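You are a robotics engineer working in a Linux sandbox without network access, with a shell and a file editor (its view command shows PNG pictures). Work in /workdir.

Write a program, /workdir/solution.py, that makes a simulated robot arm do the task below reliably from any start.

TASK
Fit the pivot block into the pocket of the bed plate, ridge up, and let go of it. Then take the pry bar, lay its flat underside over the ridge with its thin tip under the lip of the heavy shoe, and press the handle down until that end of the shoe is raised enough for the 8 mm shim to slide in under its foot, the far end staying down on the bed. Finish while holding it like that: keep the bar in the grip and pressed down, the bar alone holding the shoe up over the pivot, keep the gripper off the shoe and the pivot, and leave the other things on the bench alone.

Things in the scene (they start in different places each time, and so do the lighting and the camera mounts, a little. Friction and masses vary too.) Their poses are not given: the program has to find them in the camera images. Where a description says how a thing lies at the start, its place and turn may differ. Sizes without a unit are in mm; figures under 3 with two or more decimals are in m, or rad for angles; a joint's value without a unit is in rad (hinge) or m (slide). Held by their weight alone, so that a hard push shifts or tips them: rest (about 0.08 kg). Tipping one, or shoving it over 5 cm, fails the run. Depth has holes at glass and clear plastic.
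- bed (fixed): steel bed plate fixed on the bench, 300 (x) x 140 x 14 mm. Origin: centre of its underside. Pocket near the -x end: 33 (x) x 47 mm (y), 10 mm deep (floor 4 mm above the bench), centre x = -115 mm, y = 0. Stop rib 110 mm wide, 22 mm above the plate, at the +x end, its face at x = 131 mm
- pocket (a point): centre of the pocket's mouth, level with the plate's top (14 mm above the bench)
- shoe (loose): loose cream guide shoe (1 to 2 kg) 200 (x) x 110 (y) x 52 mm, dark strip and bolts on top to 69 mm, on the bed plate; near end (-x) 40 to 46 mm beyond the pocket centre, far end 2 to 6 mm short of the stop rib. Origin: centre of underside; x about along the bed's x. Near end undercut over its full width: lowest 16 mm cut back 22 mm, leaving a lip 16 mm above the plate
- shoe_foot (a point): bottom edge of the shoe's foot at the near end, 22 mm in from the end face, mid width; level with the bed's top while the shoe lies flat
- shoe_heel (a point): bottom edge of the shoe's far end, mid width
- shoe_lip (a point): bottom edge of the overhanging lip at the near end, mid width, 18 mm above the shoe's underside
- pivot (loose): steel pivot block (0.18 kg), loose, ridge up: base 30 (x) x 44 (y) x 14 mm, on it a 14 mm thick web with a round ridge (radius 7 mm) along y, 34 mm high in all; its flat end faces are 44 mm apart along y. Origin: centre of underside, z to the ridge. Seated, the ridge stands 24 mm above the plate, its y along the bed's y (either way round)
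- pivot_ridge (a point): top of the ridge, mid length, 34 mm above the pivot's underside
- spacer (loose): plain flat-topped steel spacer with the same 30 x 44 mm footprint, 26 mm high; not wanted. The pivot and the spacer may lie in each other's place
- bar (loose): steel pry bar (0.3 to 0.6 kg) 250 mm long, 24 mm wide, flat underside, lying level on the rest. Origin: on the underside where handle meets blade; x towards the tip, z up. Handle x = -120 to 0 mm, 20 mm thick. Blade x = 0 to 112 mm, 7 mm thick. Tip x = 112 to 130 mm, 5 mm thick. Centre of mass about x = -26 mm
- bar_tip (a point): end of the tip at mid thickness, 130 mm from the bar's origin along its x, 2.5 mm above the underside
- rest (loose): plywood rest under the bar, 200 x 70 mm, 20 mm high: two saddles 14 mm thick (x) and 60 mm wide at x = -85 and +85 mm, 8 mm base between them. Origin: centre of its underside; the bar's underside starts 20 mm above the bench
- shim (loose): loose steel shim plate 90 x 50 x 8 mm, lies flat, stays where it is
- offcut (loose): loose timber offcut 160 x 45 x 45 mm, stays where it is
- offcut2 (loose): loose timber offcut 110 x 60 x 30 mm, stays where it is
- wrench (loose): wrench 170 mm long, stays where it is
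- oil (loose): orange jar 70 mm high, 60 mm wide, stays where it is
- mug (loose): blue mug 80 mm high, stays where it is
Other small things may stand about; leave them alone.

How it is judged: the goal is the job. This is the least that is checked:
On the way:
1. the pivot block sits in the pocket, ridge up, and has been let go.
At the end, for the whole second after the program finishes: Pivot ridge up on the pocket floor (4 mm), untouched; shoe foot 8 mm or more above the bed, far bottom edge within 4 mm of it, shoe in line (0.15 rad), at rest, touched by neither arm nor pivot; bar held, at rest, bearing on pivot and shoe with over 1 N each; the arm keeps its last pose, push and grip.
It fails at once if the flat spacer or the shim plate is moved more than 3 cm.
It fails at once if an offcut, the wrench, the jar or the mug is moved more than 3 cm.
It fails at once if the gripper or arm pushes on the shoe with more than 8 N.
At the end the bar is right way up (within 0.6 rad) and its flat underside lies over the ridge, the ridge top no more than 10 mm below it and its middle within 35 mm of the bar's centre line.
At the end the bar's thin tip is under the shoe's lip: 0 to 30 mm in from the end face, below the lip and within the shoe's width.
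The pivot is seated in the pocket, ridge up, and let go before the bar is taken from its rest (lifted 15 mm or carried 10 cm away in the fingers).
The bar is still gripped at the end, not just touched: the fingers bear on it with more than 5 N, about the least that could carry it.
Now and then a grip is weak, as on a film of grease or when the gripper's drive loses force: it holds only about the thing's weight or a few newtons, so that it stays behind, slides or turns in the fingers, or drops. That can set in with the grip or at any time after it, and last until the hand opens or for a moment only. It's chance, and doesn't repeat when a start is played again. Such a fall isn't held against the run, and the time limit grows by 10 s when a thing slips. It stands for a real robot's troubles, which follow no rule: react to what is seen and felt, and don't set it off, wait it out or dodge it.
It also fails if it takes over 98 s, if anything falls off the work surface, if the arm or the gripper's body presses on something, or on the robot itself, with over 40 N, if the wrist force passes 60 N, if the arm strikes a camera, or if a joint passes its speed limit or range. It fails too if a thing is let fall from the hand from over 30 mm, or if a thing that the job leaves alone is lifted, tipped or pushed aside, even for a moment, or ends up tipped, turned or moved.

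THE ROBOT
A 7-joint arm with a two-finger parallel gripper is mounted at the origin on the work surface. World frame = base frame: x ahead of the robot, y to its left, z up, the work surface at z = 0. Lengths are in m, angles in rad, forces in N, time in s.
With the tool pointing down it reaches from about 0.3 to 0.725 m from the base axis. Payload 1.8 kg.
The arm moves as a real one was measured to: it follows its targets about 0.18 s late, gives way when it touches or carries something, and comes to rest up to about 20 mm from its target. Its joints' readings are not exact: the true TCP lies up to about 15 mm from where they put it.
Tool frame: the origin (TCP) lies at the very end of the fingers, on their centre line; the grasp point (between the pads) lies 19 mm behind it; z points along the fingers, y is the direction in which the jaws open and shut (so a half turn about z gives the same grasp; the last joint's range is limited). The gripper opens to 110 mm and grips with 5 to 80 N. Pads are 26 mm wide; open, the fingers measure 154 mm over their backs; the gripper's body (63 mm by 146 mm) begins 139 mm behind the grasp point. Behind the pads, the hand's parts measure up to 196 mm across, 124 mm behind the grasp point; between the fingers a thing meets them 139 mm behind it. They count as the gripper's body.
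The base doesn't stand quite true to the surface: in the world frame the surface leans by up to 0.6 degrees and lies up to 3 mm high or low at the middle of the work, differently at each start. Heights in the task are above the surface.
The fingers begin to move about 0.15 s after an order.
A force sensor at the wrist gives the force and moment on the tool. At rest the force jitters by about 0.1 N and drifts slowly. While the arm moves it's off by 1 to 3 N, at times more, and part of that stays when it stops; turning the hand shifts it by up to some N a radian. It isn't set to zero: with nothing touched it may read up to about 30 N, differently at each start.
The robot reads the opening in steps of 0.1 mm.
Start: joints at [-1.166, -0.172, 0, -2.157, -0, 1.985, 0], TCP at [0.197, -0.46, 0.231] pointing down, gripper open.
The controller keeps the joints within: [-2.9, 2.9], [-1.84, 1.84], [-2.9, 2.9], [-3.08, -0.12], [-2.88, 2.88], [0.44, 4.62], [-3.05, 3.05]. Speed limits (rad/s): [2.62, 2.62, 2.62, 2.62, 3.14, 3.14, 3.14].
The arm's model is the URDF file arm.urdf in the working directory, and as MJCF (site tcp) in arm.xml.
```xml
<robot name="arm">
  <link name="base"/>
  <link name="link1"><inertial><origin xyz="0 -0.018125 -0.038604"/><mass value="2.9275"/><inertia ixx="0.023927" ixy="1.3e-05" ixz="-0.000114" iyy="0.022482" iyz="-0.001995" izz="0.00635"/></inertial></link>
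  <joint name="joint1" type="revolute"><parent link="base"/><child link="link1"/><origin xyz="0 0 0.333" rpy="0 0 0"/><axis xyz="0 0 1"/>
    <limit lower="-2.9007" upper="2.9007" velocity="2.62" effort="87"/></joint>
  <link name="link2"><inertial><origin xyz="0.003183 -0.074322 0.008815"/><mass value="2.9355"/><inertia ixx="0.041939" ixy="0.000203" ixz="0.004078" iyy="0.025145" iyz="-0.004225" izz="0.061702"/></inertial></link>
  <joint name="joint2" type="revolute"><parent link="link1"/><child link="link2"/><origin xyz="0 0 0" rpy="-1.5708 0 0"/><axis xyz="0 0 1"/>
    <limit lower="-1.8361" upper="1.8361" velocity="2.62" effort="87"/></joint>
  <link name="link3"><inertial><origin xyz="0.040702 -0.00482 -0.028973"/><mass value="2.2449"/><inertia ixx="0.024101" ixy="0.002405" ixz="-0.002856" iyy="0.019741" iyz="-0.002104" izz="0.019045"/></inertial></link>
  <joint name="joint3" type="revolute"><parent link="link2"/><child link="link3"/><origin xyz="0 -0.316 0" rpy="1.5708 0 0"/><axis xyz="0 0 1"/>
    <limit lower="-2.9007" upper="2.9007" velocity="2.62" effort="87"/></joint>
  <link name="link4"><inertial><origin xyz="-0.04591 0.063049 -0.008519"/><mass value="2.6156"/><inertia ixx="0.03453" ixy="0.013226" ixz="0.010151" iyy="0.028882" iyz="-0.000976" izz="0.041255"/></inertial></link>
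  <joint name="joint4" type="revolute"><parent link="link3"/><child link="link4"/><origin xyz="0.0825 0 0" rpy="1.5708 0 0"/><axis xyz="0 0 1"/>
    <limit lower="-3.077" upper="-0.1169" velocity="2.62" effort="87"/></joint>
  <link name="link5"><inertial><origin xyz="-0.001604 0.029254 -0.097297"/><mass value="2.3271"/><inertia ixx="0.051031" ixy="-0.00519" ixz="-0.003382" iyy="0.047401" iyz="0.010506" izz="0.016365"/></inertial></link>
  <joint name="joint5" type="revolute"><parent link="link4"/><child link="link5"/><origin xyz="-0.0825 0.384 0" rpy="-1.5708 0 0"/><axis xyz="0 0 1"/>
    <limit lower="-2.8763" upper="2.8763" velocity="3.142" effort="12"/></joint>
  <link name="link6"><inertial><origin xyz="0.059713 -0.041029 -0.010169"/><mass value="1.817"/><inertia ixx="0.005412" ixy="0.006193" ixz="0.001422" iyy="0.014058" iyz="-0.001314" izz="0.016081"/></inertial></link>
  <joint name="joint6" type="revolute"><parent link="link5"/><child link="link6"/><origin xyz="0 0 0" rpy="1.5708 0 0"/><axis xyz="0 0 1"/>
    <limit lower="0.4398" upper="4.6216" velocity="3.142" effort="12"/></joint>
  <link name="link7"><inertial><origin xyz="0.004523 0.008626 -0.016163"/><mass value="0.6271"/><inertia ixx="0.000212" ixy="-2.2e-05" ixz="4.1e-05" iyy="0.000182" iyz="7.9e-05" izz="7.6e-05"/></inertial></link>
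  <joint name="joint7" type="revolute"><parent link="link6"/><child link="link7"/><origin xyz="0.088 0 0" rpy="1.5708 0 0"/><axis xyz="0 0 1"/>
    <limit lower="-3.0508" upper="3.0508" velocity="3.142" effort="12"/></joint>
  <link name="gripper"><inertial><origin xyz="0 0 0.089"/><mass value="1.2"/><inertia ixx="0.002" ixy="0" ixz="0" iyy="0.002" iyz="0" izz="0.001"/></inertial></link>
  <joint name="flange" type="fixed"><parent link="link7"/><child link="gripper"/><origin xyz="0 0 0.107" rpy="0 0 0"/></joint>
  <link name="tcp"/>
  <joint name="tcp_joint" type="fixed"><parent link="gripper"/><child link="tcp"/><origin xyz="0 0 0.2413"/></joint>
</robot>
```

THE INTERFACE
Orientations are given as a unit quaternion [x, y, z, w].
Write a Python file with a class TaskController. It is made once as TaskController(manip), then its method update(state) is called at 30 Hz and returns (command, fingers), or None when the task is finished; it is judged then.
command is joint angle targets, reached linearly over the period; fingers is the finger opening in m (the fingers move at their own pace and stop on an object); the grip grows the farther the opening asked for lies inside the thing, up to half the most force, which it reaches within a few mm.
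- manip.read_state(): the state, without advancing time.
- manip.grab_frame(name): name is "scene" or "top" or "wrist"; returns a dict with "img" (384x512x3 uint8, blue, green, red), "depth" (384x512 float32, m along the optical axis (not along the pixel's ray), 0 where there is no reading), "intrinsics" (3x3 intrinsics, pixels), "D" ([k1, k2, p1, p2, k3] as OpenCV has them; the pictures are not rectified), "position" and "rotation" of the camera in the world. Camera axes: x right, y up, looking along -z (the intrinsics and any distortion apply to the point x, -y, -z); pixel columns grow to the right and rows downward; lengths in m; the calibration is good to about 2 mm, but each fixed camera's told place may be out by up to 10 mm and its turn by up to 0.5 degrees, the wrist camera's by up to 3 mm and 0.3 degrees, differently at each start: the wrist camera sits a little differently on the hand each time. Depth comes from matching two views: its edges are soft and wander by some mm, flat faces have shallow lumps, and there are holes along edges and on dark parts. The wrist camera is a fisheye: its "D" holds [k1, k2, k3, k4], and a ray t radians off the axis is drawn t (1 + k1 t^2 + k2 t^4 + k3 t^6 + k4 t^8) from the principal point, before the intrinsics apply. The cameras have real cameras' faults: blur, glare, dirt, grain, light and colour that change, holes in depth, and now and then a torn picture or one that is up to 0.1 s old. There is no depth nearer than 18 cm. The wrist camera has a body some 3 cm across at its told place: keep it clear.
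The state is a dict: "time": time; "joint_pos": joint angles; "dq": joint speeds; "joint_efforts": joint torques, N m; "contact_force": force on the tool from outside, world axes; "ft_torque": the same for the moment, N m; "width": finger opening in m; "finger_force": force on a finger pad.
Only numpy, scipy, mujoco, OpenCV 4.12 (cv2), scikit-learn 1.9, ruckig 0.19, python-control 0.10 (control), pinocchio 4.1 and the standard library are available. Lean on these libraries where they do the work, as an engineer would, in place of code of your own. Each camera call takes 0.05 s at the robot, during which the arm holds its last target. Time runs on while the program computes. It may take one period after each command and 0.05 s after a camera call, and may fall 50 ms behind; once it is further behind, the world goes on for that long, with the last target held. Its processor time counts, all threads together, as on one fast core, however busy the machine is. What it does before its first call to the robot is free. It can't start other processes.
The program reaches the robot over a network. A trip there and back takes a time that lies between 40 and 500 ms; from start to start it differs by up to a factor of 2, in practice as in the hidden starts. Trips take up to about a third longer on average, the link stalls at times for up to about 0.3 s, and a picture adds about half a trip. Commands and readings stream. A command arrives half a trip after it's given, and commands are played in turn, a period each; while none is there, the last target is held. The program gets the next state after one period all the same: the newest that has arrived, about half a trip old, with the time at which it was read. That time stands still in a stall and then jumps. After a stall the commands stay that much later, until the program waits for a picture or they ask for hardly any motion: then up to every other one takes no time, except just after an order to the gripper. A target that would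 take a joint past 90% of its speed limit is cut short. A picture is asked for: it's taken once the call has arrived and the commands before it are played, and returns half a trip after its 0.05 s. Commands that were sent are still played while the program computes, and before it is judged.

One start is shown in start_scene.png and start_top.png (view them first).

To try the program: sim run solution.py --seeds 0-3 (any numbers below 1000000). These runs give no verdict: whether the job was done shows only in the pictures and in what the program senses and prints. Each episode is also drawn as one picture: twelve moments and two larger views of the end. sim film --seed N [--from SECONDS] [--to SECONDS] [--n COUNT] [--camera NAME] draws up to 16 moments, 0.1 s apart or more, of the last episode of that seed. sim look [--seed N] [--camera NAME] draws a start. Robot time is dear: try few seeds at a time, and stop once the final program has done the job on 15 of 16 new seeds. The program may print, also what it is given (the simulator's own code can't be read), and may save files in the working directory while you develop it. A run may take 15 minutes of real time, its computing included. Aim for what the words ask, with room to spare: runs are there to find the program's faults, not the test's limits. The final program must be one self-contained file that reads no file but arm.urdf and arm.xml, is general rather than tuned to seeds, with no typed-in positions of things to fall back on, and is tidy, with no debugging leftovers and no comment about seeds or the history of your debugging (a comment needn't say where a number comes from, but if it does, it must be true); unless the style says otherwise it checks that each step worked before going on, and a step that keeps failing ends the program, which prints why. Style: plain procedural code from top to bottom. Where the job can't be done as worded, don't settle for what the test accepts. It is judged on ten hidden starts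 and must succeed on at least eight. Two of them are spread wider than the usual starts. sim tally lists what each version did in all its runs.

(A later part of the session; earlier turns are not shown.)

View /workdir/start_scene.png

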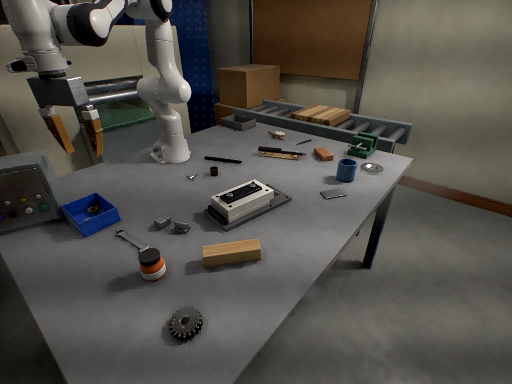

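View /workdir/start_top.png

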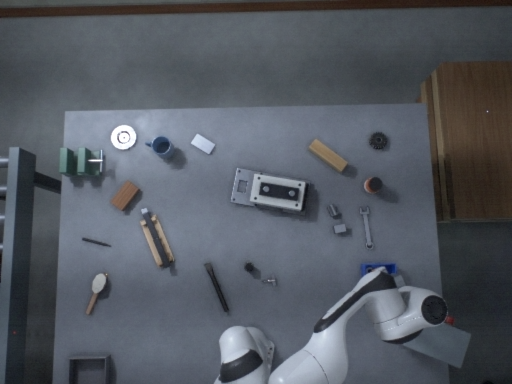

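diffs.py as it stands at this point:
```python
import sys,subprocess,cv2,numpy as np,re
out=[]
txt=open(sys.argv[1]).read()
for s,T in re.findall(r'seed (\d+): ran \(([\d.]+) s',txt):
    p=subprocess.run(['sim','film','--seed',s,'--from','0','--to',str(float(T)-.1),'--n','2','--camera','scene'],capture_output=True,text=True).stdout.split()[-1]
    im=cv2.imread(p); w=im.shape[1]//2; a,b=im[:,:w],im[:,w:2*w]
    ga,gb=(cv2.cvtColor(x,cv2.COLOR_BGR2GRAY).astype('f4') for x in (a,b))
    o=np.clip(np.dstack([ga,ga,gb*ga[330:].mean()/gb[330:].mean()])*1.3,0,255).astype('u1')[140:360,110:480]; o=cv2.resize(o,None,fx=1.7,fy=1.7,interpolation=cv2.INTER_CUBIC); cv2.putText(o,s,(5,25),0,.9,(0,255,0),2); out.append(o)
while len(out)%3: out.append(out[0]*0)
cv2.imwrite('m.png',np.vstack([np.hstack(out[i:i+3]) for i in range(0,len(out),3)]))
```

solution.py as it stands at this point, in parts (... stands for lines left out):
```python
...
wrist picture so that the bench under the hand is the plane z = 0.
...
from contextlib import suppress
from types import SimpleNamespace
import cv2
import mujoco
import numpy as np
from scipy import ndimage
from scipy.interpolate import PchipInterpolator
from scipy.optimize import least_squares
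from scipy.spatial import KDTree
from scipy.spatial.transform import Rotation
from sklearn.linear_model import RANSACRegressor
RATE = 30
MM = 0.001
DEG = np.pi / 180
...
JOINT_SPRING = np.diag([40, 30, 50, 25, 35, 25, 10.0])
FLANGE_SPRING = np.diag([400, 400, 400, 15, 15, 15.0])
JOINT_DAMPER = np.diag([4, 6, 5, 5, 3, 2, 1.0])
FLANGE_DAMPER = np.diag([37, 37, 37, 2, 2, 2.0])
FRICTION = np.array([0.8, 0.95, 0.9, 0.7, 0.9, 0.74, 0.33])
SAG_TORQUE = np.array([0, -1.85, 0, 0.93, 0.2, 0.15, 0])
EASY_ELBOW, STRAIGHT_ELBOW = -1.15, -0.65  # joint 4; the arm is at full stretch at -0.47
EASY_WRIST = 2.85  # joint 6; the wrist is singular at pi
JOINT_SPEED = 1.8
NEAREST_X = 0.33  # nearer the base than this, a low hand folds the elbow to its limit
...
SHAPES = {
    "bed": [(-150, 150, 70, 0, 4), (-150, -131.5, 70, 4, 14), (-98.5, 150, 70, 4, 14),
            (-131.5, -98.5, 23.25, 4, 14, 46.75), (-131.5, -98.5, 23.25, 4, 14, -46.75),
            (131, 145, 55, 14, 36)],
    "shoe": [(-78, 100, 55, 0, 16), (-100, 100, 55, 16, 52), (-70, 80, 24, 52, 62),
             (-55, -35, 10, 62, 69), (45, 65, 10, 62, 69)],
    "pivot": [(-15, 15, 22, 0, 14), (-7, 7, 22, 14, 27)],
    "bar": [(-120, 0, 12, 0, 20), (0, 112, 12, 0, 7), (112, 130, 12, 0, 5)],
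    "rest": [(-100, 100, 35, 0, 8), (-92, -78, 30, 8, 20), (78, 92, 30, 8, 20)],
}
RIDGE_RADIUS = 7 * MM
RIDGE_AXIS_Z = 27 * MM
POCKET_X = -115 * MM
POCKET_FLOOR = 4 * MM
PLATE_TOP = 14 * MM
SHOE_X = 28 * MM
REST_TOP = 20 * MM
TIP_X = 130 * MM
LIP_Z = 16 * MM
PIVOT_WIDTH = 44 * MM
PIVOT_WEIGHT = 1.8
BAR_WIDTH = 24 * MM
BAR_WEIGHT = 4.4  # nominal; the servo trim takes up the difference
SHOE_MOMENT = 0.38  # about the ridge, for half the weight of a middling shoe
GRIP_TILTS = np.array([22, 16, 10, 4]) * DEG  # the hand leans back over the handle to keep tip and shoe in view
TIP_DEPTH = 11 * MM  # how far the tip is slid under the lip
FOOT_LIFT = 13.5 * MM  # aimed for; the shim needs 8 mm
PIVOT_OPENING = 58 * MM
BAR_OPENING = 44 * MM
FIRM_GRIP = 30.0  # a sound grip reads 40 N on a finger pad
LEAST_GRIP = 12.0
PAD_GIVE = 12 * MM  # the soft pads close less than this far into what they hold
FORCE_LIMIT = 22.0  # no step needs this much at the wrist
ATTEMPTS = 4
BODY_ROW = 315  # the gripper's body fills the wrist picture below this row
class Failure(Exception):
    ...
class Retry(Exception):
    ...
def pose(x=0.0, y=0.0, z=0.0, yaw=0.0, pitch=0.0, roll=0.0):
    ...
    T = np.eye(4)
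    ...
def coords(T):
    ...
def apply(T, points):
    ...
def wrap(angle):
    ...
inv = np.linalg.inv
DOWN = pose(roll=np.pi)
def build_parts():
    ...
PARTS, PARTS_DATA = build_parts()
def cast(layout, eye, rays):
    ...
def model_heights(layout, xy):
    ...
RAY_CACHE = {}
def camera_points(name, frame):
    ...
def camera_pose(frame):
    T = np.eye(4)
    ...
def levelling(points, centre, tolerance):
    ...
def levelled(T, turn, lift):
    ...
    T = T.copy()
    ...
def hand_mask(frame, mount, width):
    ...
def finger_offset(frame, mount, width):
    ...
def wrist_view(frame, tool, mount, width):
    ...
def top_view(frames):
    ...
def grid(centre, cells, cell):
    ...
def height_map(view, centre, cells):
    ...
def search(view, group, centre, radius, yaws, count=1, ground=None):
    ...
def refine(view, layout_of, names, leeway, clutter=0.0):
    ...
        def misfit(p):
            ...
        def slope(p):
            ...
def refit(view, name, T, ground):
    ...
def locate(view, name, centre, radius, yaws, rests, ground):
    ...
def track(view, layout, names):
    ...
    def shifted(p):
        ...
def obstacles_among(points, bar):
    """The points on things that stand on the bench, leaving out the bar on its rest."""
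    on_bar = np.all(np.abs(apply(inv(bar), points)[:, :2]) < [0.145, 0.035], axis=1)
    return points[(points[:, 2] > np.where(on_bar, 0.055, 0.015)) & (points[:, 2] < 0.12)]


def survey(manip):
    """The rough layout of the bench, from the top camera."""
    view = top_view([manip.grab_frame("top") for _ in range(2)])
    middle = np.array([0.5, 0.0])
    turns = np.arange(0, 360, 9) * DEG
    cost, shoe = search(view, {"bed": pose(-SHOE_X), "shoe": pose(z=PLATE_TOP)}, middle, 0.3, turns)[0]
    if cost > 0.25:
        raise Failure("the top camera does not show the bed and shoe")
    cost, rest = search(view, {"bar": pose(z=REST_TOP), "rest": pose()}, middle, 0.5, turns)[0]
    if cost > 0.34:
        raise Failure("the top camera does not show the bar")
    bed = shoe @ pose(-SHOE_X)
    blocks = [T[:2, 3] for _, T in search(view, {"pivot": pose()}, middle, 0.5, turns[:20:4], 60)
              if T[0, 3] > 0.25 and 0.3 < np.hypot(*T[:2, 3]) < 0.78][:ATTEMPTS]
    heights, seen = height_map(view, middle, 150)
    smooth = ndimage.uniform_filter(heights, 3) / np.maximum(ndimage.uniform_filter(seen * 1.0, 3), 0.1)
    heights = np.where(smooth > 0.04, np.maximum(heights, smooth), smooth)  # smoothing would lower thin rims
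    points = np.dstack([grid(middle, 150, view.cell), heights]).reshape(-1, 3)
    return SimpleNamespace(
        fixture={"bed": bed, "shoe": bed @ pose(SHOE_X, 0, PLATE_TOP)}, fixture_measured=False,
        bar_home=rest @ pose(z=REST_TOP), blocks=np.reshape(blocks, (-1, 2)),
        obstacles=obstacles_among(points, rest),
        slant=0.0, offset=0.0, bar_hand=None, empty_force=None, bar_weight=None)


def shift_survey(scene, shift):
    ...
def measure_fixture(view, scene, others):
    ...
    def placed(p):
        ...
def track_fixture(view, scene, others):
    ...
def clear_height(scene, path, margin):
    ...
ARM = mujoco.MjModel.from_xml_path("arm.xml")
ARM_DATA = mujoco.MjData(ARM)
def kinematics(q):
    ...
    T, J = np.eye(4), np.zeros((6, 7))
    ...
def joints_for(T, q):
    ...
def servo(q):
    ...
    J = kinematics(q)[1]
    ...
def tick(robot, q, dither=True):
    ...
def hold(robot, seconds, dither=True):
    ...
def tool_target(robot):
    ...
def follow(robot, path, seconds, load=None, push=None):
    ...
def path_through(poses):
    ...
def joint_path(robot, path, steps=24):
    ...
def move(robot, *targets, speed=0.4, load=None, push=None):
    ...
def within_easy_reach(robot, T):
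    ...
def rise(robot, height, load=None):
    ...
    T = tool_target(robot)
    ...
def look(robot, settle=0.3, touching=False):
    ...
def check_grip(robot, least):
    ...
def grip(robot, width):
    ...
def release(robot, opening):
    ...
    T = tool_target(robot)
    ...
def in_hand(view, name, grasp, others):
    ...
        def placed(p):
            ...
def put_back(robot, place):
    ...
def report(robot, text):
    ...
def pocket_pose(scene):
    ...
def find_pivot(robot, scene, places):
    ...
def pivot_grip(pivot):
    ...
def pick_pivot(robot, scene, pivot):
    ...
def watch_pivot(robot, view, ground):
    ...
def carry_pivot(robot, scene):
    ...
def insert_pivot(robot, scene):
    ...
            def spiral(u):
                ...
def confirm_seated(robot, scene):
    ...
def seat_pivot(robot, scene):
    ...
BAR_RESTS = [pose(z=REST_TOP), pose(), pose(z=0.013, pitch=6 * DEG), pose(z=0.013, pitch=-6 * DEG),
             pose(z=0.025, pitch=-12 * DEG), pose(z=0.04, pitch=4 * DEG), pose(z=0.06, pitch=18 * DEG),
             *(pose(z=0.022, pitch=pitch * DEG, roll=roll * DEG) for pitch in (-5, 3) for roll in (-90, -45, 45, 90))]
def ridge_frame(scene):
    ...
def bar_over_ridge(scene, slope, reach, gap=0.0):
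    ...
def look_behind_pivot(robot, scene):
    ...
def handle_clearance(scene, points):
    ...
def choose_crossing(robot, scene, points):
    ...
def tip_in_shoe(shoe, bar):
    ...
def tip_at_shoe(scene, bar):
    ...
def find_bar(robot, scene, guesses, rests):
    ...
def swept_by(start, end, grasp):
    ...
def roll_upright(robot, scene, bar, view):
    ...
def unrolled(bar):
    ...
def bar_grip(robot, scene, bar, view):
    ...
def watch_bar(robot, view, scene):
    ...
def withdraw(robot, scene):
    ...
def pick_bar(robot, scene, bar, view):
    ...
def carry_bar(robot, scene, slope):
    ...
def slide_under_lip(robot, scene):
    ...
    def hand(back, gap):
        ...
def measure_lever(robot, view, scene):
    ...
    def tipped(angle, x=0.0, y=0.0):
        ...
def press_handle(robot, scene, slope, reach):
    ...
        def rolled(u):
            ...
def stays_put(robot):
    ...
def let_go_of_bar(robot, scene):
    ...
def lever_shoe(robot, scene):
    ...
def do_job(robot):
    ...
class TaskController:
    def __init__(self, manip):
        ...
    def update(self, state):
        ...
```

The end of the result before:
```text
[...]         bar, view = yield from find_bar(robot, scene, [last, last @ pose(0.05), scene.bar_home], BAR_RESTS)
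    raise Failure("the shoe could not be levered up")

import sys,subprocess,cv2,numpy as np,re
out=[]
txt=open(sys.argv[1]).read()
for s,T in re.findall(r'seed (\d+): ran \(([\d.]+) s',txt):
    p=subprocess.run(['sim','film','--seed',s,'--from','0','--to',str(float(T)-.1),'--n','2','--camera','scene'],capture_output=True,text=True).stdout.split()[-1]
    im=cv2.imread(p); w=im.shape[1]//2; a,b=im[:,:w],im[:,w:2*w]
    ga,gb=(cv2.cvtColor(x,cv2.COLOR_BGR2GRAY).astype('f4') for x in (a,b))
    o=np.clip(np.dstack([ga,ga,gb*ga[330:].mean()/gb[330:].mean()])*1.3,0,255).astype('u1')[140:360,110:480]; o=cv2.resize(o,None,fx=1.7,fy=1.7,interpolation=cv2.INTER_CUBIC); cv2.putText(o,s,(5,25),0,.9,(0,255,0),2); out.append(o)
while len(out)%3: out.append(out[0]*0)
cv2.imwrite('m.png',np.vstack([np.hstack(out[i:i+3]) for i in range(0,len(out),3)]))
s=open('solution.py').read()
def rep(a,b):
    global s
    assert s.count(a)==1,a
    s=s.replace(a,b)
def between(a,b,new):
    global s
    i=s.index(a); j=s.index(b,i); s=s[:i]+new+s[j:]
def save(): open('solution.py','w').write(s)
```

```bash
cd /workdir && python - <<'E'
exec(open('ed.py').read())
rep("""    heights = np.where(smooth > 0.04, np.maximum(heights, smooth), smooth)  # smoothing would lower thin rims
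""","""    heights = np.where(smooth > 0.04, np.maximum(heights, smooth) + 0.012, smooth)  # soft depth lowers thin rims
""")
rep("""(points[:, 2] < 0.12)]""","""(points[:, 2] < 0.135)]""")
save()
E
tail -32 solution.py; sim run solution.py --seeds 300-307 > c.txt 2>&1; cat c.txt; python diffs.py c.txt
```

```text
        bar, view = yield from find_bar(robot, scene, [last, last @ pose(0.05), scene.bar_home], BAR_RESTS)
    raise Failure("the shoe could not be levered up")


# ---------------------------------------------------------------- the job

def do_job(robot):
    try:
        frame = robot.manip.grab_frame("wrist")
        robot.state = robot.manip.read_state()
        robot.q, robot.free_force = np.array(robot.state["joint_pos"]), np.array(robot.state["contact_force"])
        robot.told_mount = inv(kinematics(robot.q)[0]) @ camera_pose(frame)
        scene = survey(robot.manip)
        yield from seat_pivot(robot, scene)
        yield from lever_shoe(robot, scene)
        report(robot, "done: the bar holds the shoe up")
    except (Failure, Retry) as why:
        report(robot, f"giving up: {why}")


class TaskController:
    def __init__(self, manip):
        self.robot = SimpleNamespace(
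            manip=manip, state=None, ticks=0,
            q=None, speed=np.zeros(7), trim=SAG_TORQUE, load=0.0, push=np.zeros(6), free_force=None, strain=0,
            fingers=0.11, held=0.0, grasp=None, let_go_at=None,
            level=(np.eye(3), 0.0), told_mount=None, offsets=[])
        self.job = do_job(self.robot)

    def update(self, state):
        self.robot.state = state
        return next(self.job, None)
seed 300: ran (47.73 s, 3.88 s of it while the program computed)
  peaks (forces smoothed over 0.04 s; joint_speed as a share of its limit): {'wrist_N': 6.42, 'joint_speed': 0.58}
  printed:
      8.7 s  pivot picked up
     23.5 s  pivot seated and let go, +0.1 mm from the pocket's floor
     27.5 s  the bar will cross the ridge at a slant of 0 degrees, at least 20 mm clear of other things
     32.3 s  bar picked up
     41.7 s  tip 12.1 mm under the lip
     45.2 s  foot 12.7 mm up, tip 16.6 mm in, bar -0.6 mm from the ridge, hand pressing 1.5 N, grip 40 N
     46.0 s  done: the bar holds the shoe up
seed 301: ran (44.66 s, 4.68 s of it while the program computed)
  peaks (forces smoothed over 0.04 s; joint_speed as a share of its limit): {'wrist_N': 6.35, 'joint_speed': 0.43}
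  printed:
      7.5 s  pivot picked up
     19.6 s  pivot seated and let go, +0.0 mm from the pocket's floor
     23.8 s  the bar will cross the ridge at a slant of 0 degrees, at least 20 mm clear of other things
     28.4 s  bar picked up
     38.5 s  tip 13.5 mm under the lip
     42.0 s  foot 13.6 mm up, tip 16.1 mm in, bar -0.4 mm from the ridge, hand pressing 1.2 N, grip 40 N
     43.2 s  done: the bar holds the shoe up
seed 302: ran (43.03 s, 4.1 s of it while the program computed)
  peaks (forces smoothed over 0.04 s; joint_speed as a share of its limit): {'wrist_N': 6.42, 'joint_speed': 0.56}
  printed:
      7.6 s  pivot picked up
     19.9 s  pivot seated and let go, -0.6 mm from the pocket's floor
     24.0 s  the bar will cross the ridge at a slant of 0 degrees, at least 20 mm clear of other things
     28.3 s  bar picked up
     37.0 s  tip 12.8 mm under the lip
     40.5 s  foot 14.0 mm up, tip 18.1 mm in, bar -0.9 mm from the ridge, hand pressing 1.4 N, grip 40 N
     41.6 s  done: the bar holds the shoe up
seed 303: ran (46.83 s, 4.27 s of it while the program computed)
  peaks (forces smoothed over 0.04 s; joint_speed as a share of its limit): {'wrist_N': 5.58, 'joint_speed': 0.58}
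  printed:
      8.0 s  pivot picked up
     23.3 s  pivot seated and let go, -0.1 mm from the pocket's floor
     27.4 s  the bar will cross the ridge at a slant of 0 degrees, at least 20 mm clear of other things
     32.2 s  bar picked up
     40.5 s  tip 12.0 mm under the lip
     44.2 s  foot 13.5 mm up, tip 17.3 mm in, bar -0.5 mm from the ridge, hand pressing 1.7 N, grip 40 N
     45.3 s  done: the bar holds the shoe up
seed 304: ran (48.7 s, 4.12 s of it while the program computed)
  peaks (forces smoothed over 0.04 s; joint_speed as a share of its limit): {'wrist_N': 6.12, 'joint_speed': 0.57}
  printed:
      9.3 s  pivot picked up
     23.8 s  pivot seated and let go, -0.0 mm from the pocket's floor
     27.6 s  the bar will cross the ridge at a slant of 0 degrees, at least 19 mm clear of other things
     32.9 s  bar picked up
     42.2 s  tip 12.0 mm under the lip
     46.1 s  foot 13.9 mm up, tip 16.7 mm in, bar -0.4 mm from the ridge, hand pressing 2.3 N, grip 40 N
     47.2 s  done: the bar holds the shoe up
seed 305: ran (51.95 s, 4.7 s of it while the program computed)
  peaks (forces smoothed over 0.04 s; joint_speed as a share of its limit): {'wrist_N': 5.33, 'joint_speed': 0.56}
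  printed:
      8.0 s  pivot picked up
      8.4 s  pivot: it left the fingers
     15.4 s  pivot picked up
     29.2 s  pivot seated and let go, -0.0 mm from the pocket's floor
     33.0 s  the bar will cross the ridge at a slant of 0 degrees, at least 20 mm clear of other things
     37.4 s  bar picked up
     45.7 s  tip 12.5 mm under the lip
     49.4 s  foot 14.0 mm up, tip 16.2 mm in, bar -0.2 mm from the ridge, hand pressing 1.8 N, grip 40 N
     50.5 s  done: the bar holds the shoe up
seed 306: ran (43.6 s, 4.46 s of it while the program computed)
  peaks (forces smoothed over 0.04 s; joint_speed as a share of its limit): {'wrist_N': 5.54, 'joint_speed': 0.45}
  printed:
      8.1 s  pivot picked up
     20.1 s  pivot seated and let go, +0.2 mm from the pocket's floor
     23.7 s  the bar will cross the ridge at a slant of 0 degrees, at least 20 mm clear of other things
     28.8 s  bar picked up
     37.5 s  tip 12.4 mm under the lip
     40.9 s  foot 12.8 mm up, tip 15.5 mm in, bar -0.3 mm from the ridge, hand pressing 1.9 N, grip 40 N
     42.1 s  done: the bar holds the shoe up
seed 307: ran (44.12 s, 4.52 s of it while the program computed)
  peaks (forces smoothed over 0.04 s; joint_speed as a share of its limit): {'wrist_N': 7.28, 'joint_speed': 0.44}
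  printed:
      8.1 s  pivot picked up
     20.1 s  pivot seated and let go, +0.6 mm from the pocket's floor
     24.0 s  the bar will cross the ridge at a slant of 0 degrees, at least 20 mm clear of other things
     28.5 s  bar picked up
     38.0 s  tip 13.8 mm under the lip
     41.5 s  foot 15.7 mm up, tip 15.5 mm in, bar -0.1 mm from the ridge, hand pressing 1.1 N, grip 40 N
     42.6 s  done: the bar holds the shoe up
seed 300 drawn, picture: /workdir/pics/film_78_300.png
seed 301 drawn, picture: /workdir/pics/film_78_301.png
seed 302 drawn, picture: /workdir/pics/film_78_302.png
seed 303 drawn, picture: /workdir/pics/film_78_303.png
seed 304 drawn, picture: /workdir/pics/film_78_304.png
seed 305 drawn, picture: /workdir/pics/film_78_305.png
seed 306 drawn, picture: /workdir/pics/film_78_306.png
seed 307 drawn, picture: /workdir/pics/film_78_307.png
8 run
```

View /workdir/m.png

View /workdir/pics/film_78_305.png

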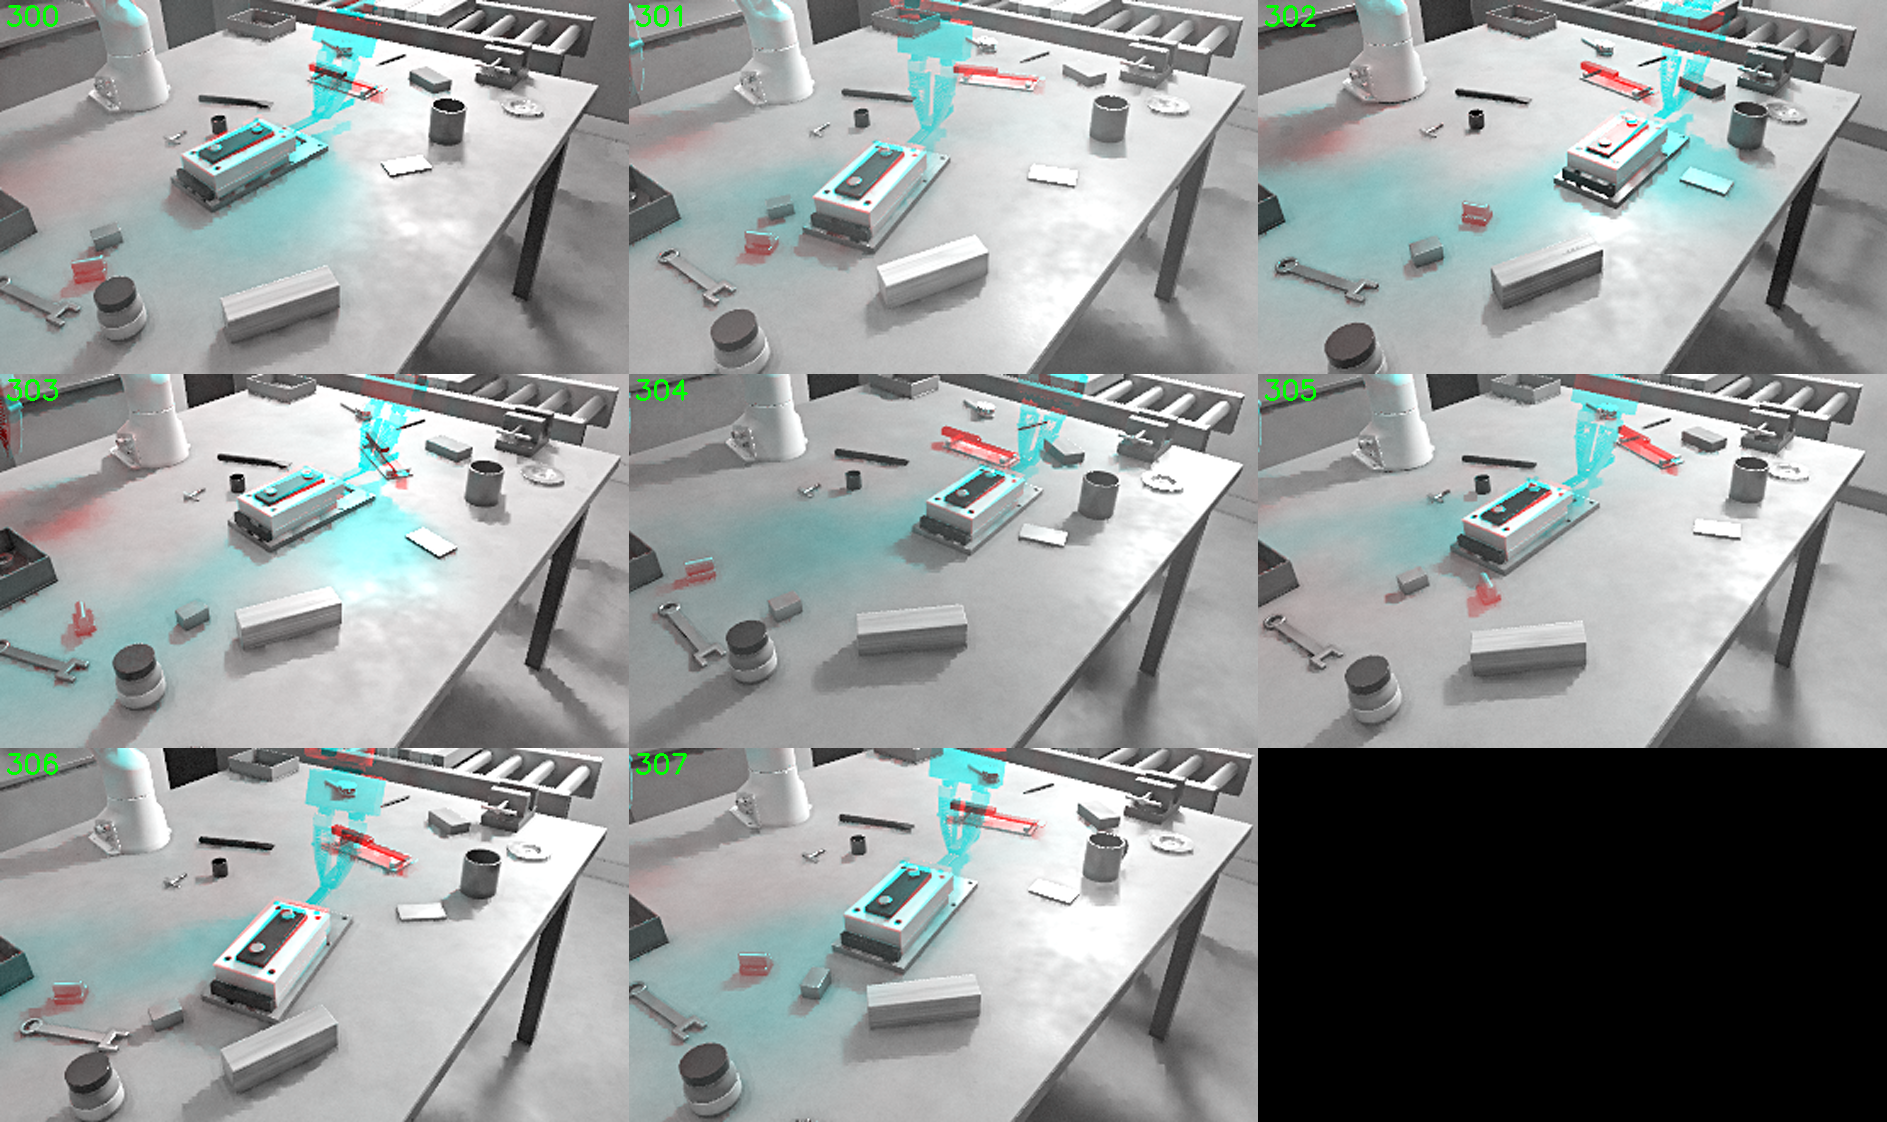

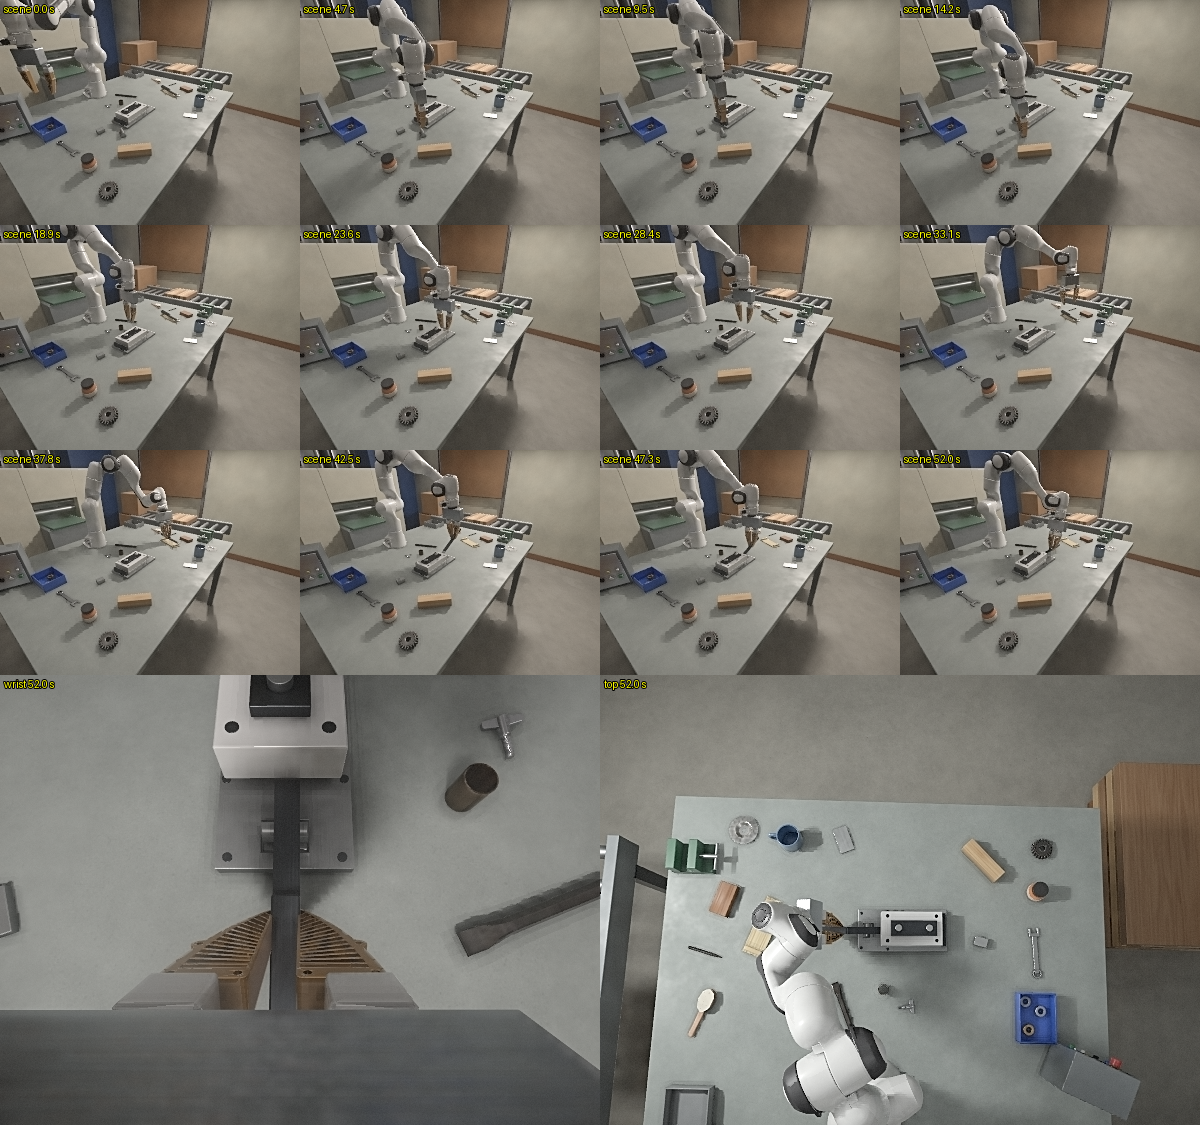

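```bash
cd /workdir && sim run solution.py --seeds 308-315 > d.txt 2>&1; cat d.txt; python diffs.py d.txt
```

View /workdir/m.png

```text
seed 308: ran (45.1 s, 4.28 s of it while the program computed)
  peaks (forces smoothed over 0.04 s; joint_speed as a share of its limit): {'wrist_N': 6.55, 'joint_speed': 0.57}
  printed:
      8.3 s  pivot picked up
     21.4 s  pivot seated and let go, +0.3 mm from the pocket's floor
     25.3 s  the bar will cross the ridge at a slant of 0 degrees, at least 20 mm clear of other things
     30.3 s  bar picked up
     39.0 s  tip 11.6 mm under the lip
     42.7 s  foot 13.3 mm up, tip 16.0 mm in, bar -0.7 mm from the ridge, hand pressing 1.8 N, grip 40 N
     43.6 s  done: the bar holds the shoe up
seed 309: ran (51.17 s, 4.53 s of it while the program computed)
  peaks (forces smoothed over 0.04 s; joint_speed as a share of its limit): {'wrist_N': 7.15, 'joint_speed': 0.56}
  printed:
      6.8 s  pivot: the grip is only 12 N
     14.0 s  pivot picked up
     26.7 s  pivot seated and let go, +0.0 mm from the pocket's floor
     30.6 s  the bar will cross the ridge at a slant of 0 degrees, at least 20 mm clear of other things
     35.1 s  bar picked up
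     44.9 s  tip 12.5 mm under the lip
     48.5 s  foot 15.5 mm up, tip 18.5 mm in, bar -0.4 mm from the ridge, hand pressing 1.1 N, grip 40 N
     49.7 s  done: the bar holds the shoe up
seed 310: ran (44.37 s, 4.21 s of it while the program computed)
  peaks (forces smoothed over 0.04 s; joint_speed as a share of its limit): {'wrist_N': 6.1, 'joint_speed': 0.54}
  printed:
      7.8 s  pivot picked up
     21.5 s  pivot seated and let go, +0.4 mm from the pocket's floor
     25.2 s  the bar will cross the ridge at a slant of 0 degrees, at least 20 mm clear of other things
     30.1 s  bar picked up
     38.2 s  tip 12.5 mm under the lip
     41.8 s  foot 14.4 mm up, tip 15.1 mm in, bar -0.2 mm from the ridge, hand pressing 2.0 N, grip 40 N
     42.9 s  done: the bar holds the shoe up
seed 311: ran (46.11 s, 4.23 s of it while the program computed)
  peaks (forces smoothed over 0.04 s; joint_speed as a share of its limit): {'wrist_N': 6.56, 'joint_speed': 0.52}
  printed:
      9.0 s  pivot picked up
     21.6 s  pivot seated and let go, -0.3 mm from the pocket's floor
     25.6 s  the bar will cross the ridge at a slant of 0 degrees, at least 20 mm clear of other things
     30.1 s  bar picked up
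     39.9 s  tip 12.4 mm under the lip
     43.5 s  foot 15.1 mm up, tip 16.9 mm in, bar -0.6 mm from the ridge, hand pressing 1.2 N, grip 40 N
     44.6 s  done: the bar holds the shoe up
seed 312: ran (46.85 s, 4.2 s of it while the program computed)
  peaks (forces smoothed over 0.04 s; joint_speed as a share of its limit): {'wrist_N': 5.46, 'joint_speed': 0.57}
  printed:
     10.3 s  pivot picked up
     22.6 s  pivot seated and let go, +0.4 mm from the pocket's floor
     27.0 s  the bar will cross the ridge at a slant of 18 degrees, at least 20 mm clear of other things
     31.4 s  bar picked up
     40.9 s  tip 10.5 mm under the lip
     44.4 s  foot 14.8 mm up, tip 17.1 mm in, bar -0.5 mm from the ridge, hand pressing 2.3 N, grip 40 N
     45.4 s  done: the bar holds the shoe up
seed 313: ran (45.25 s, 3.91 s of it while the program computed)
  peaks (forces smoothed over 0.04 s; joint_speed as a share of its limit): {'wrist_N': 6.92, 'joint_speed': 0.56}
  printed:
      8.0 s  pivot picked up
     21.4 s  pivot seated and let go, -0.8 mm from the pocket's floor
     25.2 s  the bar will cross the ridge at a slant of 0 degrees, at least 20 mm clear of other things
     29.6 s  bar picked up
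     39.3 s  tip 12.2 mm under the lip
     42.7 s  foot 14.7 mm up, tip 16.7 mm in, bar -0.6 mm from the ridge, hand pressing 1.8 N, grip 40 N
     43.8 s  done: the bar holds the shoe up
seed 314: ran (44.68 s, 4.28 s of it while the program computed)
  peaks (forces smoothed over 0.04 s; joint_speed as a share of its limit): {'wrist_N': 5.32, 'joint_speed': 0.54}
  printed:
      7.8 s  pivot picked up
     20.0 s  pivot seated and let go, +0.7 mm from the pocket's floor
     23.7 s  the bar will cross the ridge at a slant of 0 degrees, at least 20 mm clear of other things
     29.4 s  bar picked up
     38.5 s  tip 12.9 mm under the lip
     42.1 s  foot 15.0 mm up, tip 15.7 mm in, bar -0.1 mm from the ridge, hand pressing 1.4 N, grip 40 N
     43.2 s  done: the bar holds the shoe up
seed 315: ran (45.14 s, 4.53 s of it while the program computed)
  peaks (forces smoothed over 0.04 s; joint_speed as a share of its limit): {'wrist_N': 6.98, 'joint_speed': 0.49}
  printed:
      7.4 s  pivot picked up
     20.4 s  pivot seated and let go, -0.3 mm from the pocket's floor
     24.5 s  the bar will cross the ridge at a slant of 0 degrees, at least 20 mm clear of other things
     28.9 s  bar picked up
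     39.0 s  tip 12.4 mm under the lip
     42.4 s  foot 14.8 mm up, tip 15.8 mm in, bar -0.4 mm from the ridge, hand pressing 1.1 N, grip 40 N
     43.5 s  done: the bar holds the shoe up
seed 308 drawn, picture: /workdir/pics/film_86_308.png
seed 309 drawn, picture: /workdir/pics/film_86_309.png
seed 310 drawn, picture: /workdir/pics/film_86_310.png
seed 311 drawn, picture: /workdir/pics/film_86_311.png
seed 312 drawn, picture: /workdir/pics/film_86_312.png
seed 313 drawn, picture: /workdir/pics/film_86_313.png
seed 314 drawn, picture: /workdir/pics/film_86_314.png
seed 315 drawn, picture: /workdir/pics/film_86_315.png
8 run
```

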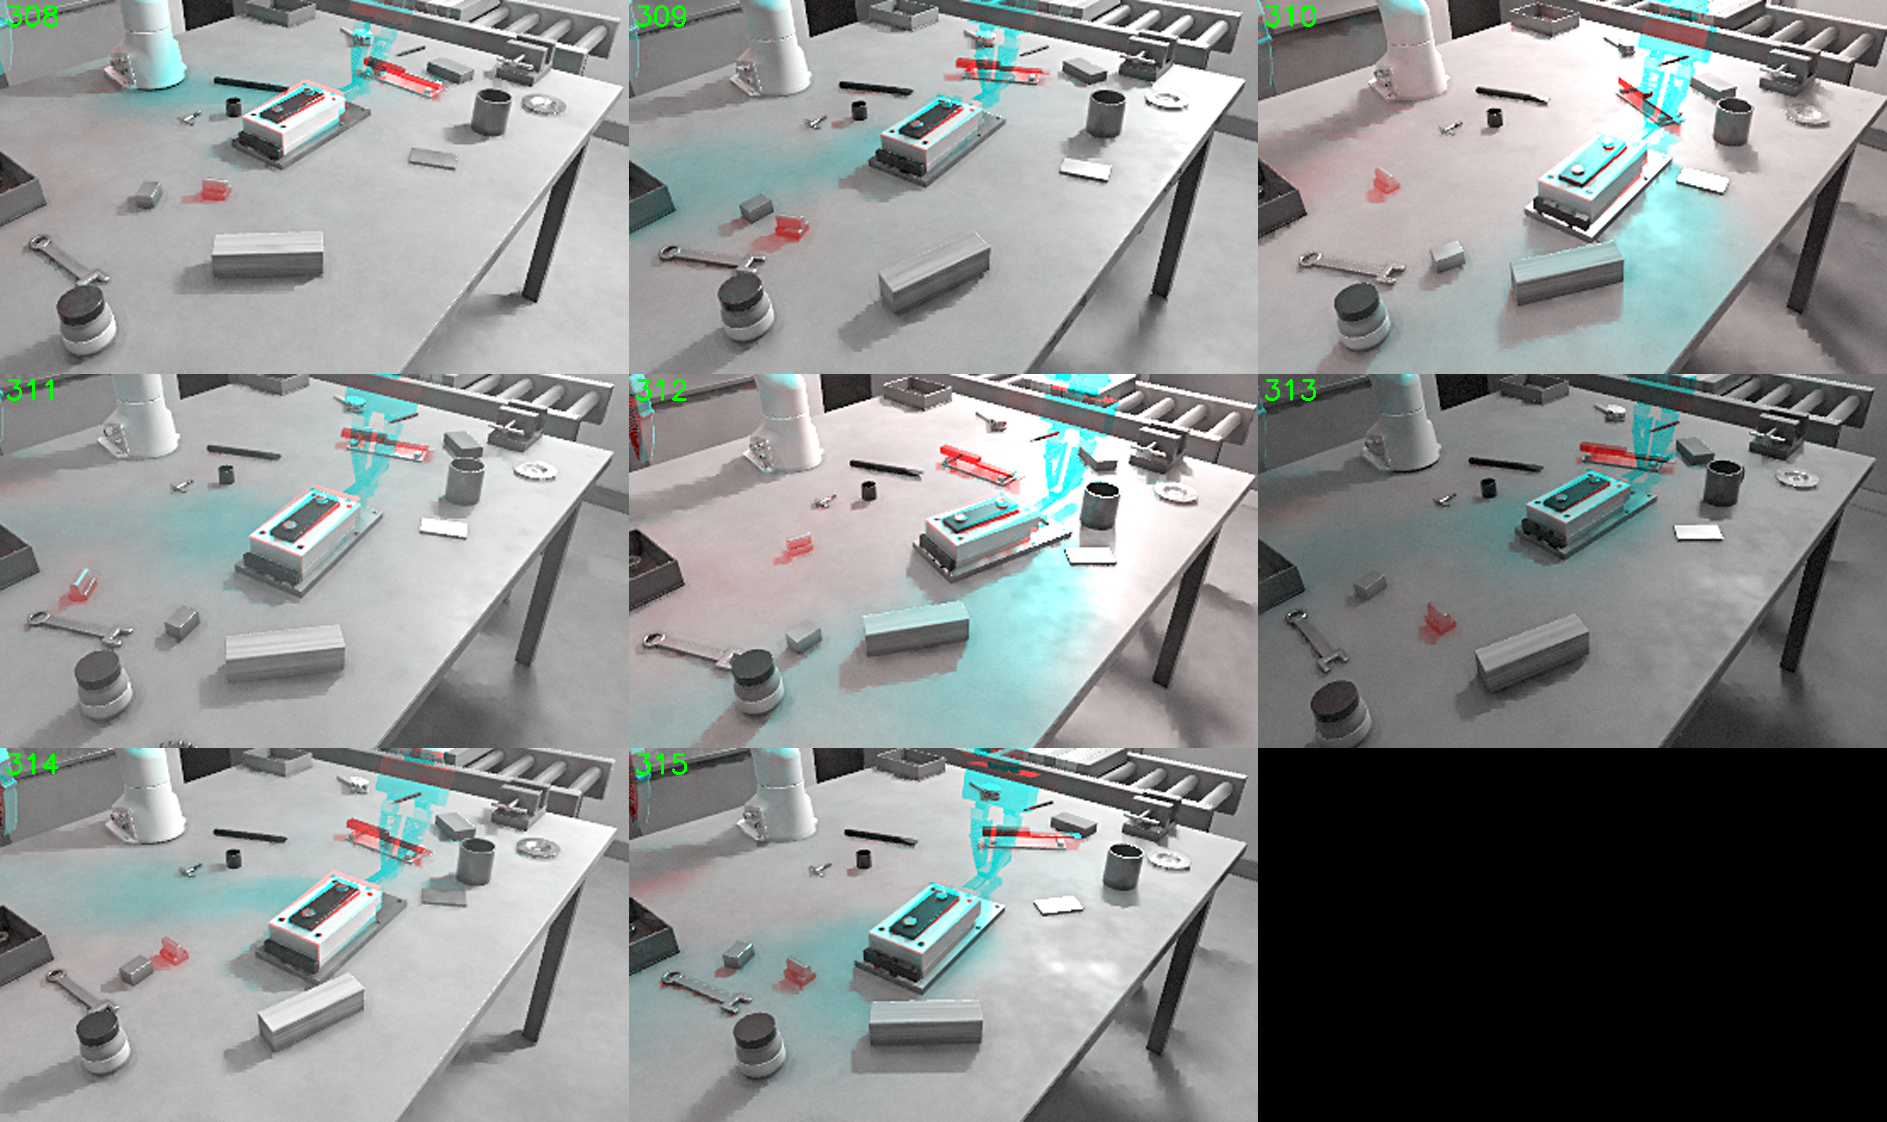

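View /workdir/pics/film_86_312.png

```bash
cd /workdir && sim tally | tail -40; awk 'length>120' solution.py; grep -n -i -E 'seed|debug|pickle|open\(|imwrite' solution.py; python -m pyflakes solution.py 2>&1 | head
```

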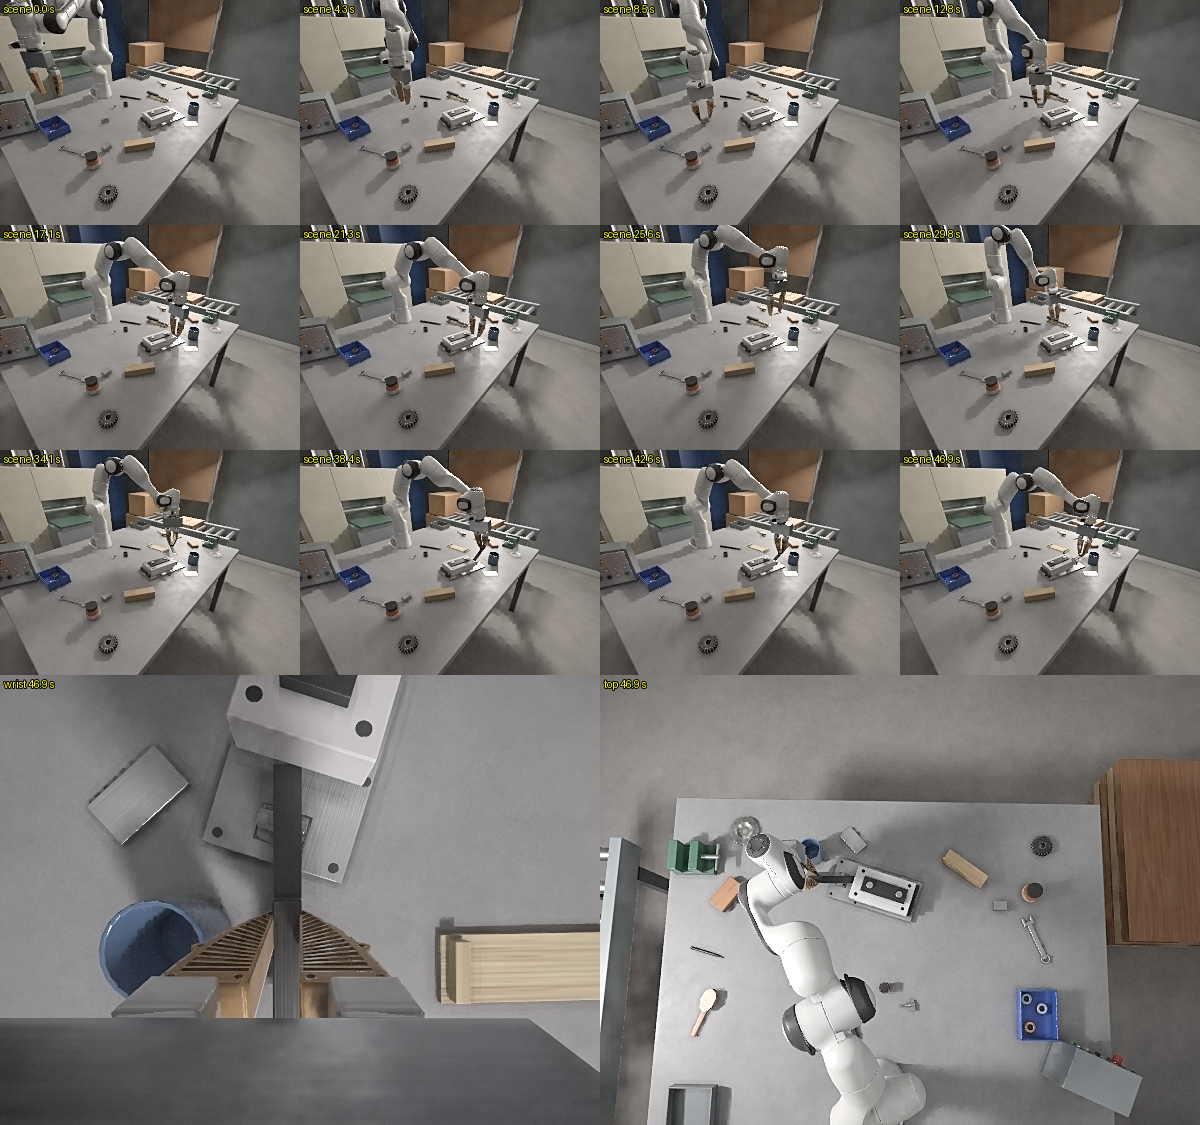

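```text
versions 1-6: 20 runs
version 7, dev.py: 4 runs, on seeds 2,4,7-8; peak wrist force 8 N, highest fall 31 mm, largest shift of a thing to be left alone 11 mm
version 8, dev.py: 8 runs, on seeds 1,3-5,8; peak wrist force 8 N, highest fall 48 mm, largest shift of a thing to be left alone 4 mm
version 9, dev.py: 3 runs, on seeds 5,7-8; peak wrist force 6 N, highest fall 32 mm, largest shift of a thing to be left alone 14 mm
version 10, dev.py: 4 runs, on seeds 5-8; peak wrist force 7 N, highest fall 22 mm, largest shift of a thing to be left alone 9 mm
version 11, solution.py: 8 runs, on seeds 100-107; peak wrist force 6 N, highest fall 1 mm, largest shift of a thing to be left alone 0 mm
version 12, dev.py: 4 runs, on seeds 101-104; peak wrist force 6 N, highest fall 0 mm, largest shift of a thing to be left alone 0 mm
version 13, dev.py: 4 runs, on seeds 101-104; peak wrist force 10 N, highest fall 0 mm, largest shift of a thing to be left alone 0 mm
version 14, dev.py: 3 runs, on seeds 2,6,105; peak wrist force 8 N, highest fall 0 mm, largest shift of a thing to be left alone 0 mm
version 15, solution.py: 8 runs, on seeds 200-207; peak wrist force 15 N, highest fall 0 mm, largest shift of a thing to be left alone 13 mm
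version 16, dev.py: 1 runs, on seeds 203; peak wrist force 7 N, highest fall 0 mm, largest shift of a thing to be left alone 10 mm
version 17, dev.py: 3 runs, on seeds 2,6,203; peak wrist force 8 N, highest fall 0 mm, largest shift of a thing to be left alone 0 mm
version 18, solution.py as it stands: 16 runs, on seeds 300-315; peak wrist force 7 N, highest fall 0 mm, largest shift of a thing to be left alone 0 mm
```

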